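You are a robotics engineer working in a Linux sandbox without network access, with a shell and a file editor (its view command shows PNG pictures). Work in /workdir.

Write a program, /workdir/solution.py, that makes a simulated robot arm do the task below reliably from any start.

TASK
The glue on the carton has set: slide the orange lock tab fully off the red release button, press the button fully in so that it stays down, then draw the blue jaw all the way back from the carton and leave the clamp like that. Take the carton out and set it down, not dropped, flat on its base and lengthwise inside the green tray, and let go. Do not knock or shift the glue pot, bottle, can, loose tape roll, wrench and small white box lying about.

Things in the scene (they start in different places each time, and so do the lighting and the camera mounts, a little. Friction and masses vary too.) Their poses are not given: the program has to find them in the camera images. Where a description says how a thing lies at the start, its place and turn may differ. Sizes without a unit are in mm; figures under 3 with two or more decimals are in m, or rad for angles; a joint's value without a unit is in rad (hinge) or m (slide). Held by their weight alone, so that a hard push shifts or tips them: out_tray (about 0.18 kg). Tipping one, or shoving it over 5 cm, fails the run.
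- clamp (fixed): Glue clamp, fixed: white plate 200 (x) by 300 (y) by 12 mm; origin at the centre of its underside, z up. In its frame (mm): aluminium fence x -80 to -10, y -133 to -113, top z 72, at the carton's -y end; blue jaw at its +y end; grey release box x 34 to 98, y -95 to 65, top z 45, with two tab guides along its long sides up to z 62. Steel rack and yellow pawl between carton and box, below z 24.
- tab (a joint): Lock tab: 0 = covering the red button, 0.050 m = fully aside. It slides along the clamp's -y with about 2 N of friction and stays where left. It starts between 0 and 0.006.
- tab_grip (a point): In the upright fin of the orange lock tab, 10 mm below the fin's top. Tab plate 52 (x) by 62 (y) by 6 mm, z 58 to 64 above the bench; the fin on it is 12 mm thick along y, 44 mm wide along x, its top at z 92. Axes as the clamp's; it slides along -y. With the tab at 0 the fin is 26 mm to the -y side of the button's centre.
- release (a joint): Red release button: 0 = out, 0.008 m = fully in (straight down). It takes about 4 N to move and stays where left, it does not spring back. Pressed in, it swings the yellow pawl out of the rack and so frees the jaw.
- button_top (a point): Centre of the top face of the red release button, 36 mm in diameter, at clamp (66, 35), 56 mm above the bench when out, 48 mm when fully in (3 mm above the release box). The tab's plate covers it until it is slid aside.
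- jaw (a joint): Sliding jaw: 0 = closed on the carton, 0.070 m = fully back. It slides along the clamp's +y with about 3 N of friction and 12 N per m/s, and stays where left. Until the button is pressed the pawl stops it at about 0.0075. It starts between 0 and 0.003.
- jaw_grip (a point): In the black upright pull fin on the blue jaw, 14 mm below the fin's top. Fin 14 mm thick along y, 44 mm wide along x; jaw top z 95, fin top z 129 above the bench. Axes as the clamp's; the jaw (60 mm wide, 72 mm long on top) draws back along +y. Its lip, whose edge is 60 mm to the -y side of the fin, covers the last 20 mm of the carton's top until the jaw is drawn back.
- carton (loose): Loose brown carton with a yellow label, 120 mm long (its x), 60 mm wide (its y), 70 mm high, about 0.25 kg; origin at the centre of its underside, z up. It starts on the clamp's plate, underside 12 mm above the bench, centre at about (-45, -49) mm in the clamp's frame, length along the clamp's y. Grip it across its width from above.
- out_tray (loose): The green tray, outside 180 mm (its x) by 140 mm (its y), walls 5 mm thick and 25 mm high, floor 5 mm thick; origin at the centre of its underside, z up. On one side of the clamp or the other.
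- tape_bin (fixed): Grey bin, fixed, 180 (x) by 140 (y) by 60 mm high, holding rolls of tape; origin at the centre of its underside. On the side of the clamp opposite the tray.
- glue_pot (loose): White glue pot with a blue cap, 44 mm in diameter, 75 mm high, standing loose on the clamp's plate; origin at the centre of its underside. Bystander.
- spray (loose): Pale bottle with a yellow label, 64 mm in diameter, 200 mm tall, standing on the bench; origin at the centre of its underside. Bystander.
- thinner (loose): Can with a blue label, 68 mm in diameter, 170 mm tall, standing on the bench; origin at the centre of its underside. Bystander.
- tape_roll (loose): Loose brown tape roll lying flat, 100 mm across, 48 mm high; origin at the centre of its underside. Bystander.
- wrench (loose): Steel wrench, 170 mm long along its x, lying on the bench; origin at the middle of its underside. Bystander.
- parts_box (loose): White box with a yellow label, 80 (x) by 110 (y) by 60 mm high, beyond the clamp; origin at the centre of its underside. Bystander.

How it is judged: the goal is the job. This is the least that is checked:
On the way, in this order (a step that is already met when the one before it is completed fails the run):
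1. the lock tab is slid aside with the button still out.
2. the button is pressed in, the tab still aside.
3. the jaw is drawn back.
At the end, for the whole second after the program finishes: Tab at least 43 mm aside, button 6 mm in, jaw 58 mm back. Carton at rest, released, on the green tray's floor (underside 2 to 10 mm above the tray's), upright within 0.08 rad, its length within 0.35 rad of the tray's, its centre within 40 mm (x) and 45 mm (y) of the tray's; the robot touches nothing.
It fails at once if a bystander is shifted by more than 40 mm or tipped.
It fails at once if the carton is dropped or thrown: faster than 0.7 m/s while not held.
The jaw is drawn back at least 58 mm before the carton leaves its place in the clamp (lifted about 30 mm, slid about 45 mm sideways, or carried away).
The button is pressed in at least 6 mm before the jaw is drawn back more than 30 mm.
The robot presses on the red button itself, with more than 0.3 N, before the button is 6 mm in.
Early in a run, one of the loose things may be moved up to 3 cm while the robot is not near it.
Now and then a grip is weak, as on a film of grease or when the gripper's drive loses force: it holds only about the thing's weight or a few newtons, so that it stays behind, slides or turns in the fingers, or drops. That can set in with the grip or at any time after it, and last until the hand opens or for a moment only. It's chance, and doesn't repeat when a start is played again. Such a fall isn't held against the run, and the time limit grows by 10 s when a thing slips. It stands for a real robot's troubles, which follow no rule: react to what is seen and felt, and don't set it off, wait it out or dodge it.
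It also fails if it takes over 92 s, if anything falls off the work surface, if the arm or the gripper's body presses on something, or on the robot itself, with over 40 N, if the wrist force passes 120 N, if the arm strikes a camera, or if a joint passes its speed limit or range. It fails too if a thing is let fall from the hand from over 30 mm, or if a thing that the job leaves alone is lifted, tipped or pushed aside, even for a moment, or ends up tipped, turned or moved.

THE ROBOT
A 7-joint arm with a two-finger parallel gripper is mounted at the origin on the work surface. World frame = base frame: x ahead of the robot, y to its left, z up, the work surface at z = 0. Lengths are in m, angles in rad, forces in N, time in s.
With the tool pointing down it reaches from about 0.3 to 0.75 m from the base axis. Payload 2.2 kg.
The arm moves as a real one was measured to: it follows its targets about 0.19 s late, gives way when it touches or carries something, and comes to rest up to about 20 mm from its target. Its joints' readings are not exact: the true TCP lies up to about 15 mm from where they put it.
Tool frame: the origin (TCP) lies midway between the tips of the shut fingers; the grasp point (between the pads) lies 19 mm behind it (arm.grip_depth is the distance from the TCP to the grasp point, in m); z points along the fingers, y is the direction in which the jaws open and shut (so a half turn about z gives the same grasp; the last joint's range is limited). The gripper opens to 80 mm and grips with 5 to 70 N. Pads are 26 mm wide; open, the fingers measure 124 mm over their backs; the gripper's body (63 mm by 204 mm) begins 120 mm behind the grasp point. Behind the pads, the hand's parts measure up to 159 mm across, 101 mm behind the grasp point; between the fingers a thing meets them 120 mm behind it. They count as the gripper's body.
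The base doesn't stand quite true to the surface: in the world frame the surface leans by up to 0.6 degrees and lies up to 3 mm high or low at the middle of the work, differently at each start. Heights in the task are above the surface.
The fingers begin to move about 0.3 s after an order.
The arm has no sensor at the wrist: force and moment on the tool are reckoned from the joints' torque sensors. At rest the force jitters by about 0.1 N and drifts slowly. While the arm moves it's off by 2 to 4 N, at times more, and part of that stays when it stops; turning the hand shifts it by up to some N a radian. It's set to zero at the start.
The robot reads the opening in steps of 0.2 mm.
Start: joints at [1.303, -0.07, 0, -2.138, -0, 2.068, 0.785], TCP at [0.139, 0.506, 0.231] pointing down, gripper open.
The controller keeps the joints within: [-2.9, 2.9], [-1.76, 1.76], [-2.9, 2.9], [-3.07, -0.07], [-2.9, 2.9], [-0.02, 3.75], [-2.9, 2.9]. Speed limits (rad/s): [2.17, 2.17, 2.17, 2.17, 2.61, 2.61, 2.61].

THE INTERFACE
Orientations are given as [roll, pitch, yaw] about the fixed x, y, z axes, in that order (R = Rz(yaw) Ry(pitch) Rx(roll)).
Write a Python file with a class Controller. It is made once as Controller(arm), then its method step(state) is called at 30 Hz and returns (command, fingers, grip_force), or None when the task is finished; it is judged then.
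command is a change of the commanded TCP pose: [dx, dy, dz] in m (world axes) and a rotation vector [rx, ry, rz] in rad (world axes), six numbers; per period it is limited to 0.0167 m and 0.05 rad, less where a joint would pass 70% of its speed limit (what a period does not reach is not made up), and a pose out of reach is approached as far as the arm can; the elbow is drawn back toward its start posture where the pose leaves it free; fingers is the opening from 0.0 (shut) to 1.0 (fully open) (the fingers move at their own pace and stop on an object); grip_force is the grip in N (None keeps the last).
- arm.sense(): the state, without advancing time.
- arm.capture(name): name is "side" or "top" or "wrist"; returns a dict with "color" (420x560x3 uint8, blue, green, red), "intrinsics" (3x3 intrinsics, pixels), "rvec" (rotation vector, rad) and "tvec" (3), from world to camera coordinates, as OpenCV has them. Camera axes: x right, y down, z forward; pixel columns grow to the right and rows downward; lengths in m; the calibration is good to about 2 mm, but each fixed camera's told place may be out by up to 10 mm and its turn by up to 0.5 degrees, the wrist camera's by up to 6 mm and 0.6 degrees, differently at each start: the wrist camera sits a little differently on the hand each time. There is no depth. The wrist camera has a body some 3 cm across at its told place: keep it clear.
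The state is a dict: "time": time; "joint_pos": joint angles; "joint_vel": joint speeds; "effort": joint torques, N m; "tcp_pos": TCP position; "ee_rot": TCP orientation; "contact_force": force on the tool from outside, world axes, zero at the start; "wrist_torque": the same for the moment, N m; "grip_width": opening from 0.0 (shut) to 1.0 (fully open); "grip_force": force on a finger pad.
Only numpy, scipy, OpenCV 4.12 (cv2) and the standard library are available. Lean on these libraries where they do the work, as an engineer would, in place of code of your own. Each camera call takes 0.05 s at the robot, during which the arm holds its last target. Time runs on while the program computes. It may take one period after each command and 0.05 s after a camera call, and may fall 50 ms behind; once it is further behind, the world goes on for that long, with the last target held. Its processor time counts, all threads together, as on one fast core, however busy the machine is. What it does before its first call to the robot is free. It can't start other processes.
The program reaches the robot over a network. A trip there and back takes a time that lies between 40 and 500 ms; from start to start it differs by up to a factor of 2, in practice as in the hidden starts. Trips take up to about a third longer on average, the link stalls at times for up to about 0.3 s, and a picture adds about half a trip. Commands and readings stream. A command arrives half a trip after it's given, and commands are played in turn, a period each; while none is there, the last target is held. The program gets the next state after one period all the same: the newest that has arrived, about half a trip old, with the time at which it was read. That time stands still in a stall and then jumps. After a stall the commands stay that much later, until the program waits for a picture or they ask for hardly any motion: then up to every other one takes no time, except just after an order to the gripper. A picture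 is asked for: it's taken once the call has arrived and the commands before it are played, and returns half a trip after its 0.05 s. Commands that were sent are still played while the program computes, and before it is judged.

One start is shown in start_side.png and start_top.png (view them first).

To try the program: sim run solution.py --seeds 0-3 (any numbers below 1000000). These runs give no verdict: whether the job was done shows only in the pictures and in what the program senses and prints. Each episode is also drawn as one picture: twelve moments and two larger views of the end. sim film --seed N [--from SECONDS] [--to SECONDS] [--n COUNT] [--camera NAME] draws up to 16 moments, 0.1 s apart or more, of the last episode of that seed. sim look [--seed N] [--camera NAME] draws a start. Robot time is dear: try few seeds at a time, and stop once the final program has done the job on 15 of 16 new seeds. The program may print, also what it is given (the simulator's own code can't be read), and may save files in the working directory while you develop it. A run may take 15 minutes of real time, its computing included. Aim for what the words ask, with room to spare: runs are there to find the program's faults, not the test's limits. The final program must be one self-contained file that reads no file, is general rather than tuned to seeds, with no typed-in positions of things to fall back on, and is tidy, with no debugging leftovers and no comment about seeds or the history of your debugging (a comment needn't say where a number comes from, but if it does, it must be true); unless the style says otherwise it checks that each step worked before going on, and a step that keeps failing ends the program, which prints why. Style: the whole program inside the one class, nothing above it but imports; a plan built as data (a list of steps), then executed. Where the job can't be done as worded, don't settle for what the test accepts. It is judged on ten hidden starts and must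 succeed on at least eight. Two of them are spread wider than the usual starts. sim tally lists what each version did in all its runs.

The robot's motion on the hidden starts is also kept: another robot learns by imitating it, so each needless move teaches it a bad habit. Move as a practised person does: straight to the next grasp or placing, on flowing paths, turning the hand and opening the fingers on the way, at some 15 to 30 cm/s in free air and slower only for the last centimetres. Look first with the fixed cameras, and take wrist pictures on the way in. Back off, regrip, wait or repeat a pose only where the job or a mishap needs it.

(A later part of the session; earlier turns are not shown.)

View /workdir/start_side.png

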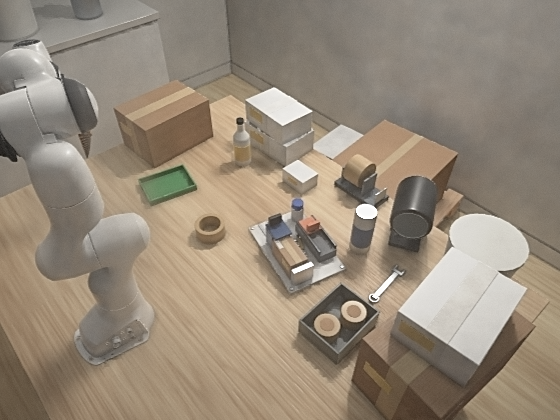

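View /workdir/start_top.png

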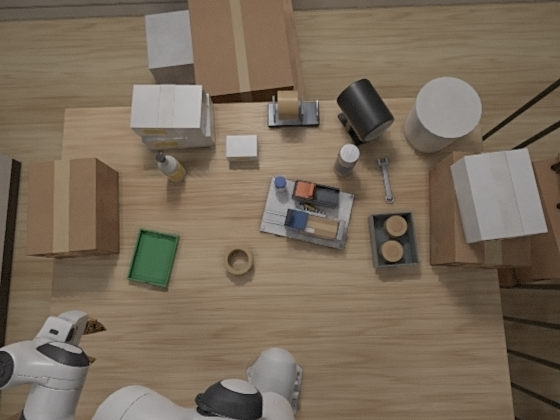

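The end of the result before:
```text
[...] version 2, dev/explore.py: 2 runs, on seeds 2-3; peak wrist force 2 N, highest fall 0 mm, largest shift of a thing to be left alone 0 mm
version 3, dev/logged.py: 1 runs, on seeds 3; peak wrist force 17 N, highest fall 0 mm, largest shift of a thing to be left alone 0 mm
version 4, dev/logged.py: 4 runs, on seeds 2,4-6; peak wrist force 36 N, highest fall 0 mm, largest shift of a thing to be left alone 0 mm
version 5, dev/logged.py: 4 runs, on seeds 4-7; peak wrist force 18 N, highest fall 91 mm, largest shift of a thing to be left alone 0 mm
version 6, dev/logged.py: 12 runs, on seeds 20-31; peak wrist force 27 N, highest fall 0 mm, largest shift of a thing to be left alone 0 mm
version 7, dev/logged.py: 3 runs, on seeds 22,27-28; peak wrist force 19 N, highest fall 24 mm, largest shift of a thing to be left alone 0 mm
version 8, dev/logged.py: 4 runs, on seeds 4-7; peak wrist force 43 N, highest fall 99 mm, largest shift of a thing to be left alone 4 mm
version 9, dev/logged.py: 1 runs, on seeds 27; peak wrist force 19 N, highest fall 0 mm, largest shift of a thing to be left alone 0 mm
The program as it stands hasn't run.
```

```bash
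cd /workdir && sed -n 725,780p solution.py; sed -n 998,1020p solution.py; ls -t data/run_*.pkl | head -6; cat dev/armsim.py | head -60
```

```text

        def moved(x):
            return self.matrix(Rotation.from_rotvec(x[3:]), x[:3]) @ self.told_mount

        def place(x):
            return self.apply(np.linalg.inv(self.told_mount) @ moved(x), points)

        normals = self.edge_normals(view, points, tangents)
        x, share = self.align("fingers", view, place, normals, contrast, np.repeat([0.003, 0.004], 3), (18, 8, 3))
        self.mount = moved(x)
        return share > 0.5

    def boxes(self, name):
        """A thing's boxes as they now lie: low corners, high corners, colours."""
        shapes = self.SHAPES[name]
        bounds = np.array([shape[:6] for shape in shapes]).reshape(-1, 3, 2) / 1000
        shift = np.array([np.multiply(self.SLIDE_AXES[slide], self.slide[slide]) if slide else np.zeros(3)
                          for *_, slide in shapes])
        colours = self.features([self.COLOURS[shape[6]] for shape in shapes])
        return bounds[..., 0] + shift, bounds[..., 1] + shift, colours

    def corners(self, name):
        low, high, _ = self.boxes(name)
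        return np.array(list(product(*zip(low.min(0), high.max(0)))))

    def cast(self, view, pixels, names):
        """Depth and colour that the named things have at the pixels."""
        rays = np.c_[pixels, np.ones(len(pixels))] @ np.linalg.inv(view.intrinsics).T
        depth = np.full(len(pixels), np.inf)
        colour = np.tile(self.features(self.COLOURS["bench"]), (len(pixels), 1))
        for name in names:
            camera = np.linalg.inv(view.extrinsics @ self.pose[name])
            slopes = 1 / (camera[:3, :3] @ rays.T + 1e-12)
            for low, high, shade in zip(*self.boxes(name)):
                a, b = (low - camera[:3, 3])[:, None] * slopes, (high - camera[:3, 3])[:, None] * slopes
                near, far = np.minimum(a, b).max(0), np.maximum(a, b).min(0)
                hit = (near < far) & (near > 0) & (near < depth)
                depth[hit], colour[hit] = near[hit], shade
        return depth, colour

    def edge_normals(self, view, points, tangents):
        along = self.project(view, points + 1e-3 * tangents) - self.project(view, points)
        return along[:, ::-1] * (-1, 1) / np.linalg.norm(along, axis=1, keepdims=True)

    def edges(self, name, view):
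        """Points on a thing's visible colour edges, with their box, image normal and expected contrast."""
        points, tangents, owners = [], [], []
        for owner, (low, high, _) in enumerate(zip(*self.boxes(name))):
            corners = np.array(list(product(*zip(low, high))))
            for i, axis in product(range(8), range(3)):
                count = int((high - low)[axis] / 0.006)
                if count and not i & (4 >> axis):
                    shares = (np.arange(count)[:, None] + 0.5) / count
                    points.append(corners[i] + shares * (corners[i | 4 >> axis] - corners[i]))
                    tangents += [self.pose[name][:3, axis]] * count
                    owners += [owner] * count
        distances = np.arange(0.16, 0.084, -0.002)
        strip = np.stack(np.meshgrid(np.linspace(-0.04, 0.04, 9), self.outward() * distances, 0), -1)[:, :, 0]
        tint, darkness = np.quantile(self.unlike_bench(top, self.apply(self.pose["tray"], strip)), 0.7, axis=2)
        # A tall thing fills the far end of the strip. Its foot lies in its own shade.
        taken = np.cumprod(np.hypot(tint, 0.35 * darkness) > 0.055) * (tint[:10].mean() > 0.05)
        foot = distances[taken > 0].min(initial=np.inf)
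        self.tray_shift = np.clip(self.HAND_REACH - foot, 0, self.MOST_SHIFT)
data/run_22409_6174.pkl
data/run_22353_1932.pkl
data/run_22331_1931.pkl
data/run_22293_1930.pkl
data/run_22282_1933.pkl
data/run_22085_31399.pkl
# offline arm model (identified from the logs) driven along a free-space version of the job's path
import sys; sys.path.insert(0,'/workdir')
import numpy as np, ident as I
from solution import Controller
from scipy.spatial.transform import Rotation as R
tool=np.eye(4); tool[:3,:3]=R.from_euler('z',-np.pi/4).as_matrix(); tool[2,3]=.3123
def fk(q):
    F=I.frames(q); T=F[-1]@tool; return T,np.array([np.r_[np.cross(f[:3,2],T[:3,3]-f[:3,3]),f[:3,2]] for f in F]).T
def sim(ff,ki,fs,cl,dl):
    q=np.array([1.303,-.07,0,-2.138,0,2.068,.785]); qc=q.copy(); v=np.zeros(7)
    x=np.load('model.npy'); f=x[7:14]*fs/30
    def st(): T,_=fk(q); return dict(tcp_pos=T[:3,3],ee_rot=R.from_matrix(T[:3,:3]).as_euler('xyz'),joint_pos=q.copy(),joint_vel=v+np.random.randn(7)*.003)
    c=Controller(None); c.FRICTION=c.FRICTION*ff; c.TRIM_RATE=ki; c.state=st(); c.start_motion(c.state); c.pose['clamp']=c.planar(*cl); A=c.at_clamp
    def path():
        yield from c.travel([A(20,100,205,.5)],.28); yield from c.travel([A(66,48,115,1)],.16); yield from c.travel([A(66,46,77,1),A(66,-22,77,1)],.09); yield from c.hold(.6)
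        yield from c.travel([A(66,37,79,1)],.12); yield from c.travel([A(66,37,48,1)],.06); yield from c.hold(.6)
        yield from c.travel([A(64,33,85,1),A(15,16,118,.5),A(-45,14,112)],.16); yield from c.travel([A(-45,101,110)],.1); yield from c.hold(.6)
        yield from c.travel([A(-45,-49,127)],.16); yield from c.travel([A(-45,-49,45)],.1); yield from c.hold(.8); yield from c.travel([A(-45,-49,180)],.16); yield from c.hold(.6)
    T,_=fk(q); p=T[:3,3].copy(); r=R.from_matrix(T[:3,:3]); S=[c.state]*9; E=[]
    for cmd in path():
        p+=cmd[:3]; r=R.from_rotvec(cmd[3:])*r
        for k in range(2):
            T,J=fk(qc); Jp=np.linalg.pinv(J); qc=qc+Jp@np.r_[p-T[:3,3],(r*R.from_matrix(T[:3,:3]).inv()).as_rotvec()]+.02*(np.eye(7)-Jp@J)@(-qc*[0,0,1,0,0,0,0])
        T,J=fk(q); Jf=J.copy(); Jf[:3]+=.205*np.cross(T[:3,2][:,None],J[3:],axis=0); A_=Jf[:3].T@Jf[:3]; B=J[3:].T@J[3:]; H=1/30
        K=np.diag([40,30,50,25,35,25,10.])+x[0]*A_+x[1]*B; Dm=np.diag(np.array([4,6,5,5,3,2,1.])*x[4])+x[2]*A_+x[3]*B; Mm=np.diag(np.array([1,1,1,1,.5,.5,.5])*x[5])+x[6]*A_
        Sm=Mm+H*Dm+H*H*K; b=Mm@v+H*(K@(qc-q)-x[14:21]*fs)
        for it in range(14):
            for j in range(7):
                r_=b[j]-Sm[j]@v+Sm[j,j]*v[j]; v[j]=np.sign(r_)*max(abs(r_)-f[j],0)/Sm[j,j]
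        q=q+H*v
        S.append(st()); c.state=S[-dl]; E.append(np.linalg.norm(c.path_error()[:3]))
    return np.array(E[90:])*1000
for ff,ki in ((0,1),(1,0),(1,.5),(1,1),(1,1.5),(1.1,1),(.85,1)):
    print(ff,ki,[ '%.1f/%.1f'%(np.sqrt((E**2).mean()),E.max()) for fs in (.7,1,1.3) for E in [np.r_[sim(ff,ki,fs,(.53,-.03,-.23),5),sim(ff,ki,fs,(.62,.05,.5),7)]]])
```

```bash
cd /workdir && python3 - <<'E'
import pickle,numpy as np,glob
np.set_printoptions(precision=2,suppress=True,linewidth=220)
for f in ['data/run_22353_1932.pkl','data/run_22331_1931.pkl','data/run_22293_1930.pkl','data/run_22282_1933.pkl']:
    d=pickle.load(open(f,'rb')); print(f,d['log'][-1]['st']['time'])
d=pickle.load(open('data/run_22353_1932.pkl','rb'))
for i,l in enumerate(d['log']):
    st=l['st']
    if st['time']>13 and i%10==0: print('%.1f'%st['time'],l['cur'][:5],np.round(l['ref'][:3]*1000),'%.2f'%l['ref'][5],np.round((st['tcp_pos']-l['ref'][:3])*1000),'%.2f'%st['ee_rot'][2],st['joint_pos'],np.round(l['trim'][:3]*1000),np.round(st['contact_force']))
E
```

```text
data/run_22353_1932.pkl 40.7417
data/run_22331_1931.pkl 37.1333
data/run_22293_1930.pkl 23.4333
data/run_22282_1933.pkl 15.6167
13.2 carry [446. 243. 199.] 0.53 [  -1. -125.    4.] 1.15 [ 0.22 -0.26  0.05 -2.43 -0.02  2.2  -0.08] [-1.  2.  7.] [-0. -1. -3.]
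13.6 carry [463. 321. 197.] 0.21 [ -26. -129.    7.] 0.78 [ 0.25 -0.21  0.18 -2.37 -0.01  2.19  0.43] [-0.  4.  6.] [-0. -2. -3.]
13.9 find  [419. 195. 212.] 0.21 [31. 84. -4.] 0.40 [ 0.32 -0.06  0.25 -2.19 -0.01  2.16  0.95] [-2.  2.  5.] [-1. -2. -0.]
14.2 find  [381. 187. 229.] 0.21 [ 78.  99. -32.] 0.22 [ 0.36  0.01  0.22 -2.14 -0.04  2.15  1.16] [-4.  0.  5.] [-0.  2. -1.]
15.9 find  [379. 186. 230.] 0.21 [-10.  -6.  10.] 0.20 [ 0.36 -0.46  0.11 -2.5   0.01  2.08  1.04] [-5. -1.  6.] [ 0. -2.  0.]
16.2 find  [347. 180. 252.] 0.21 [ 21.   1. -13.] 0.20 [ 0.36 -0.46  0.11 -2.51  0.01  2.08  1.04] [-4.  1.  5.] [ 1. -2. -0.]
16.6 find  [302. 170. 283.] 0.21 [ 38.   8. -24.] 0.21 [ 0.39 -0.56  0.1  -2.54  0.02  2.01  1.04] [-4.  1.  4.] [ 1. -2.  0.]
16.9 find  [292. 168. 290.] 0.21 [3. 1. 4.] 0.23 [ 0.43 -0.74  0.09 -2.57  0.03  1.87  1.04] [-5.  1.  3.] [-1. -1.  1.]
18.2 grip  [295. 178. 276.] 0.10 [-12. -14.  19.] 0.24 [ 0.45 -0.79  0.08 -2.6   0.04  1.85  1.04] [-3.  2.  2.] [-0. -2.  1.]
18.6 grip  [305. 211. 233.] -0.24 [-12. -32.  44.] 0.10 [ 0.45 -0.75  0.08 -2.62  0.07  1.94  1.18] [-2.  3.  0.] [-1. -4.  1.]
18.9 grip  [315. 245. 189.] -0.59 [-11. -28.  39.] -0.23 [ 0.45 -0.66  0.13 -2.71  0.16  2.16  1.48] [-1.  2.  0.] [-2. -3.  1.]
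19.4 grip  [325. 278. 145.] -0.93 [-10. -14.  16.] -0.73 [ 0.42 -0.54  0.33 -2.85  0.27  2.57  2.02] [-0.  2.  0.] [-2. -2. -2.]
19.8 grip  [330. 293. 111.] -1.00 [ -5. -13.  33.] -0.90 [ 0.37 -0.47  0.44 -2.87  0.28  2.72  2.24] [1. 2. 1.] [-2. -3. -0.]
20.1 grip  [336. 300.  79.] -1.00 [-10.  -4.  29.] -0.94 [ 0.35 -0.33  0.49 -2.88  0.28  2.89  2.31] [2. 1. 1.] [-2. -2. -1.]
20.4 grip  [342. 304.  55.] -1.00 [-6. -7. 22.] -0.96 [ 0.25 -0.19  0.56 -2.87  0.15  3.02  2.41] [3. 2. 1.] [-3. -2.  0.]
20.8 grip  [342. 304.  54.] -1.00 [ 2. -2.  0.] -0.97 [ 0.07 -0.07  0.66 -2.84 -0.13  3.1   2.61] [2. 2. 1.] [-2. -3.  0.]
21.1 lift  [342. 304.  59.] -1.00 [ 1.  2. -7.] -0.98 [ 0.14 -0.06  0.6  -2.83 -0.08  3.11  2.58] [2. 2. 2.] [-3. -3. -3.]
21.4 lay t [342. 301. 107.] -1.00 [  1.   2. -50.] -0.96 [ 0.19 -0.08  0.55 -2.84 -0.07  3.08  2.57] [2. 2. 2.] [-2. -3. -4.]
21.8 lay t [322. 232. 120.] -0.94 [ 21.  66. -25.] -0.96 [ 0.37 -0.22  0.4  -2.83  0.06  2.92  2.46] [1. 2. 2.] [-2. -0. -4.]
22.1 lay t [297. 143. 120.] -0.85 [28. 73.  2.] -0.89 [ 0.48 -0.51  0.15 -2.98  0.15  2.75  2.16] [-0.  3.  2.] [-1. -6. -3.]
22.4 lay t [278.  52. 119.] -0.75 [ 15. 131.   7.] -0.83 [ 0.2  -0.75  0.46 -3.06  0.65  2.54  1.7 ] [1. 3. 1.] [-2. -1. -3.]
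22.8 lay t [281. -41. 113.] -0.65 [  7. 158.  13.] -0.76 [-0.3  -1.07  0.82 -3.06  1.    2.14  1.21] [ 1.  1. -1.] [-2. -1. -4.]
23.1 lay t [ 296. -118.  108.] -0.57 [ -0. 134.  15.] -0.67 [-0.62 -1.1   0.85 -3.06  0.94  2.09  0.84] [-1. -1. -3.] [-2. -2. -3.]
24.0 lay t [ 303. -169.  103.] -0.53 [ 14. 101.   1.] -0.57 [-0.97 -0.7   0.81 -2.9   0.76  2.25  0.53] [-3. -3. -3.] [-1. -3. -4.]
24.3 lay t [ 295. -175.   77.] -0.53 [22. 75. 27.] -0.55 [-1.   -0.67  0.79 -2.91  0.71  2.32  0.49] [-5. -6. -2.] [-1. -3. -1.]
24.6 lay t [ 295. -175.   52.] -0.53 [10. 65. 25.] -0.54 [-1.01 -0.58  0.8  -2.95  0.71  2.44  0.47] [-7. -8. -1.] [-2. -3. -1.]
25.0 lay t [ 295. -175.   35.] -0.53 [ 9. 67. 18.] -0.53 [-1.03 -0.48  0.85 -2.96  0.71  2.55  0.47] [ -9. -10.  -1.] [-0. -3. -1.]
25.3 lay t [ 304. -111.   41.] -0.53 [ 2. -1. -0.] -0.53 [-1.06 -0.42  0.89 -2.96  0.71  2.62  0.47] [ -9. -10.  -1.] [-5.  2. 18.]
25.6 lay t [ 304. -111.   41.] -0.53 [13. 30.  1.] -0.51 [-0.99 -0.44  0.94 -2.96  0.75  2.62  0.53] [-11. -10.  -1.] [-1. -4.  0.]
26.0 tip t [ 304. -111.   58.] -0.53 [ 14.  58. -13.] -0.49 [-0.91 -0.5   0.98 -2.97  0.77  2.58  0.61] [-13. -12.  -1.] [-1. -3.  0.]
26.5 find  [ 303. -110.  114.] -0.56 [ 10.  47. -21.] -0.51 [-0.88 -0.72  0.88 -2.94  0.72  2.34  0.63] [-15. -14.  -1.] [-1. -3.  1.]
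26.8 find  [ 302. -117.  170.] -0.57 [  5.  56. -43.] -0.54 [-0.86 -0.83  0.8  -2.92  0.66  2.18  0.66] [-17. -16.  -1.] [-1. -3. -1.]
27.2 find  [ 300. -135.  221.] -0.57 [  5.  63. -36.] -0.54 [-0.86 -0.93  0.65 -2.84  0.53  2.01  0.67] [-18. -19.  -3.] [-2. -2. -0.]
27.5 find  [ 300. -138.  230.] -0.57 [-0. 49.  2.] -0.54 [-0.84 -0.93  0.5  -2.76  0.41  1.91  0.68] [-18. -21.  -5.] [-1. -1.  0.]
28.6 grip  [ 301. -124.  212.] -0.56 [-2. 34. 18.] -0.54 [-0.78 -0.87  0.44 -2.74  0.34  1.92  0.73] [-18. -23.  -7.] [-1. -2.  1.]
29.0 grip  [304. -91. 167.] -0.55 [-1. 15. 42.] -0.53 [-0.68 -0.86  0.43 -2.8   0.34  2.01  0.79] [-18. -25.  -9.] [-1. -2.  1.]
29.5 grip  [308. -59. 123.] -0.53 [-2. 28. 15.] -0.49 [-0.53 -0.75  0.52 -2.93  0.4   2.22  0.89] [-18. -25. -11.] [-1. -0.  0.]
29.8 grip  [312. -50.  87.] -0.52 [-1. 33. 29.] -0.48 [-0.51 -0.69  0.57 -2.95  0.45  2.31  0.91] [-17. -25. -13.] [-1. -2.  1.]
30.2 grip  [312. -50.  55.] -0.52 [ 2. 41. 25.] -0.47 [-0.5  -0.56  0.63 -2.98  0.47  2.47  0.93] [-18. -25. -14.] [-3. -3.  2.]
30.5 find  [314.  -8.  83.] -0.52 [  3.   0. -18.] -0.49 [-0.52 -0.5   0.66 -2.98  0.48  2.55  0.97] [-18. -25. -13.] [-13.  -9.  35.]
30.8 find  [314.  -9. 137.] -0.52 [  1.  38. -53.] -0.46 [-0.43 -0.58  0.68 -2.96  0.5   2.44  1.02] [-20. -25. -13.] [-1. -2. -1.]
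31.2 find  [322. -18. 192.] -0.52 [ -5.  49. -52.] -0.47 [-0.42 -0.74  0.6  -2.9   0.47  2.22  1.02] [-21. -25. -13.] [-1. -2. -0.]
31.5 find  [329. -26. 229.] -0.52 [ -6.  46. -34.] -0.47 [-0.42 -0.82  0.49 -2.81  0.38  2.06  1.02] [-21. -25. -14.] [-2. -3.  0.]
32.6 grip  [329. -26. 228.] -0.52 [-5. 44. -9.] -0.49 [-0.36 -0.78  0.39 -2.74  0.29  1.99  1.08] [-21. -25. -16.] [-1. -2.  1.]
32.9 grip  [325. -28. 184.] -0.58 [ 2. 45. 33.] -0.50 [-0.34 -0.78  0.38 -2.75  0.28  2.02  1.11] [-20. -25. -15.] [-1. -3.  2.]
33.5 grip  [320. -30. 128.] -0.64 [-2. 43. 14.] -0.58 [-0.28 -0.68  0.38 -2.9   0.28  2.26  1.21] [-20. -25. -14.] [-2. -3. -2.]
33.8 grip  [321. -30.  90.] -0.66 [-1. 43. 28.] -0.61 [-0.28 -0.62  0.4  -2.94  0.29  2.36  1.25] [-20. -25. -14.] [-2. -3.  1.]
34.1 grip  [321. -30.  57.] -0.66 [-2. 45. 23.] -0.62 [-0.28 -0.5   0.43 -2.98  0.3   2.52  1.28] [-19. -25. -14.] [-2. -3.  1.]
34.5 find  [320.  16.  84.] -0.66 [  2.   0. -17.] -0.64 [-0.29 -0.44  0.46 -2.98  0.3   2.59  1.3 ] [-19. -25. -14.] [-10. -10.  30.]
34.8 find  [321.  16. 139.] -0.66 [  1.  39. -55.] -0.60 [-0.22 -0.51  0.5  -2.95  0.33  2.5   1.36] [-21. -25. -13.] [-1. -1. -1.]
35.1 find  [326.  11. 196.] -0.66 [ -4.  46. -56.] -0.62 [-0.2  -0.66  0.44 -2.88  0.32  2.27  1.36] [-21. -25. -13.] [-2. -4. -1.]
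35.5 find  [330.   8. 230.] -0.66 [ -4.  42. -32.] -0.62 [-0.2  -0.75  0.37 -2.79  0.26  2.1   1.36] [-21. -25. -14.] [-0. -3. -1.]
36.7 grip  [330.   7. 227.] -0.67 [-3. 43. -5.] -0.63 [-0.15 -0.75  0.3  -2.74  0.2   2.02  1.4 ] [-21. -25. -15.] [-1. -3.  1.]
37.0 grip  [328.  -1. 179.] -0.74 [ 0. 51. 38.] -0.64 [-0.14 -0.74  0.29 -2.75  0.19  2.05  1.42] [-20. -25. -13.] [-1. -3.  2.]
37.5 grip  [325. -10. 123.] -0.82 [-3. 50. 18.] -0.74 [-0.12 -0.63  0.28 -2.89  0.19  2.28  1.51] [-19. -25. -11.] [-1. -2. -1.]
37.9 grip  [326. -10.  86.] -0.83 [-1. 46. 30.] -0.78 [-0.12 -0.57  0.28 -2.93  0.19  2.39  1.55] [-19. -25.  -9.] [-1. -4. -1.]
38.2 grip  [327. -10.  54.] -0.83 [-1. 48. 27.] -0.79 [-0.12 -0.46  0.31 -2.96  0.19  2.54  1.58] [-18. -25.  -9.] [-2. -2.  1.]
38.5 grip  [327. -10.  40.] -0.83 [ 1. 47. 26.] -0.80 [-0.14 -0.4   0.33 -2.96  0.17  2.6   1.61] [-18. -25.  -9.] [-13.   2.  34.]
38.9 grip  [327. -10.  40.] -0.83 [ 4. 43. 26.] -0.81 [-0.15 -0.4   0.35 -2.96  0.15  2.61  1.63] [-19. -25. -11.] [-16.  -2.  39.]
39.2 find  [327. -10.  46.] -0.83 [ 6. 40. 20.] -0.81 [-0.16 -0.39  0.35 -2.96  0.15  2.62  1.63] [-21. -25. -13.] [-13.   2.  34.]
39.5 find  [327. -10.  97.] -0.83 [  9.  42. -28.] -0.80 [-0.14 -0.4   0.32 -2.96  0.17  2.62  1.59] [-23. -25. -14.] [-5. -0. 18.]
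39.9 find  [327.  -6. 152.] -0.83 [ -3.  36. -57.] -0.79 [-0.13 -0.5   0.28 -2.94  0.18  2.46  1.55] [-23. -25. -14.] [-2. -2. -1.]
40.2 find  [327.  21. 201.] -0.83 [ -3.  16. -49.] -0.79 [-0.12 -0.65  0.26 -2.87  0.18  2.25  1.56] [-23. -25. -13.] [-1. -3.  1.]
40.5 find  [328.  38. 230.] -0.83 [ -3.  28. -28.] -0.79 [-0.06 -0.72  0.27 -2.78  0.18  2.1   1.64] [-22. -25. -11.] [-2. -4. -0.]
```

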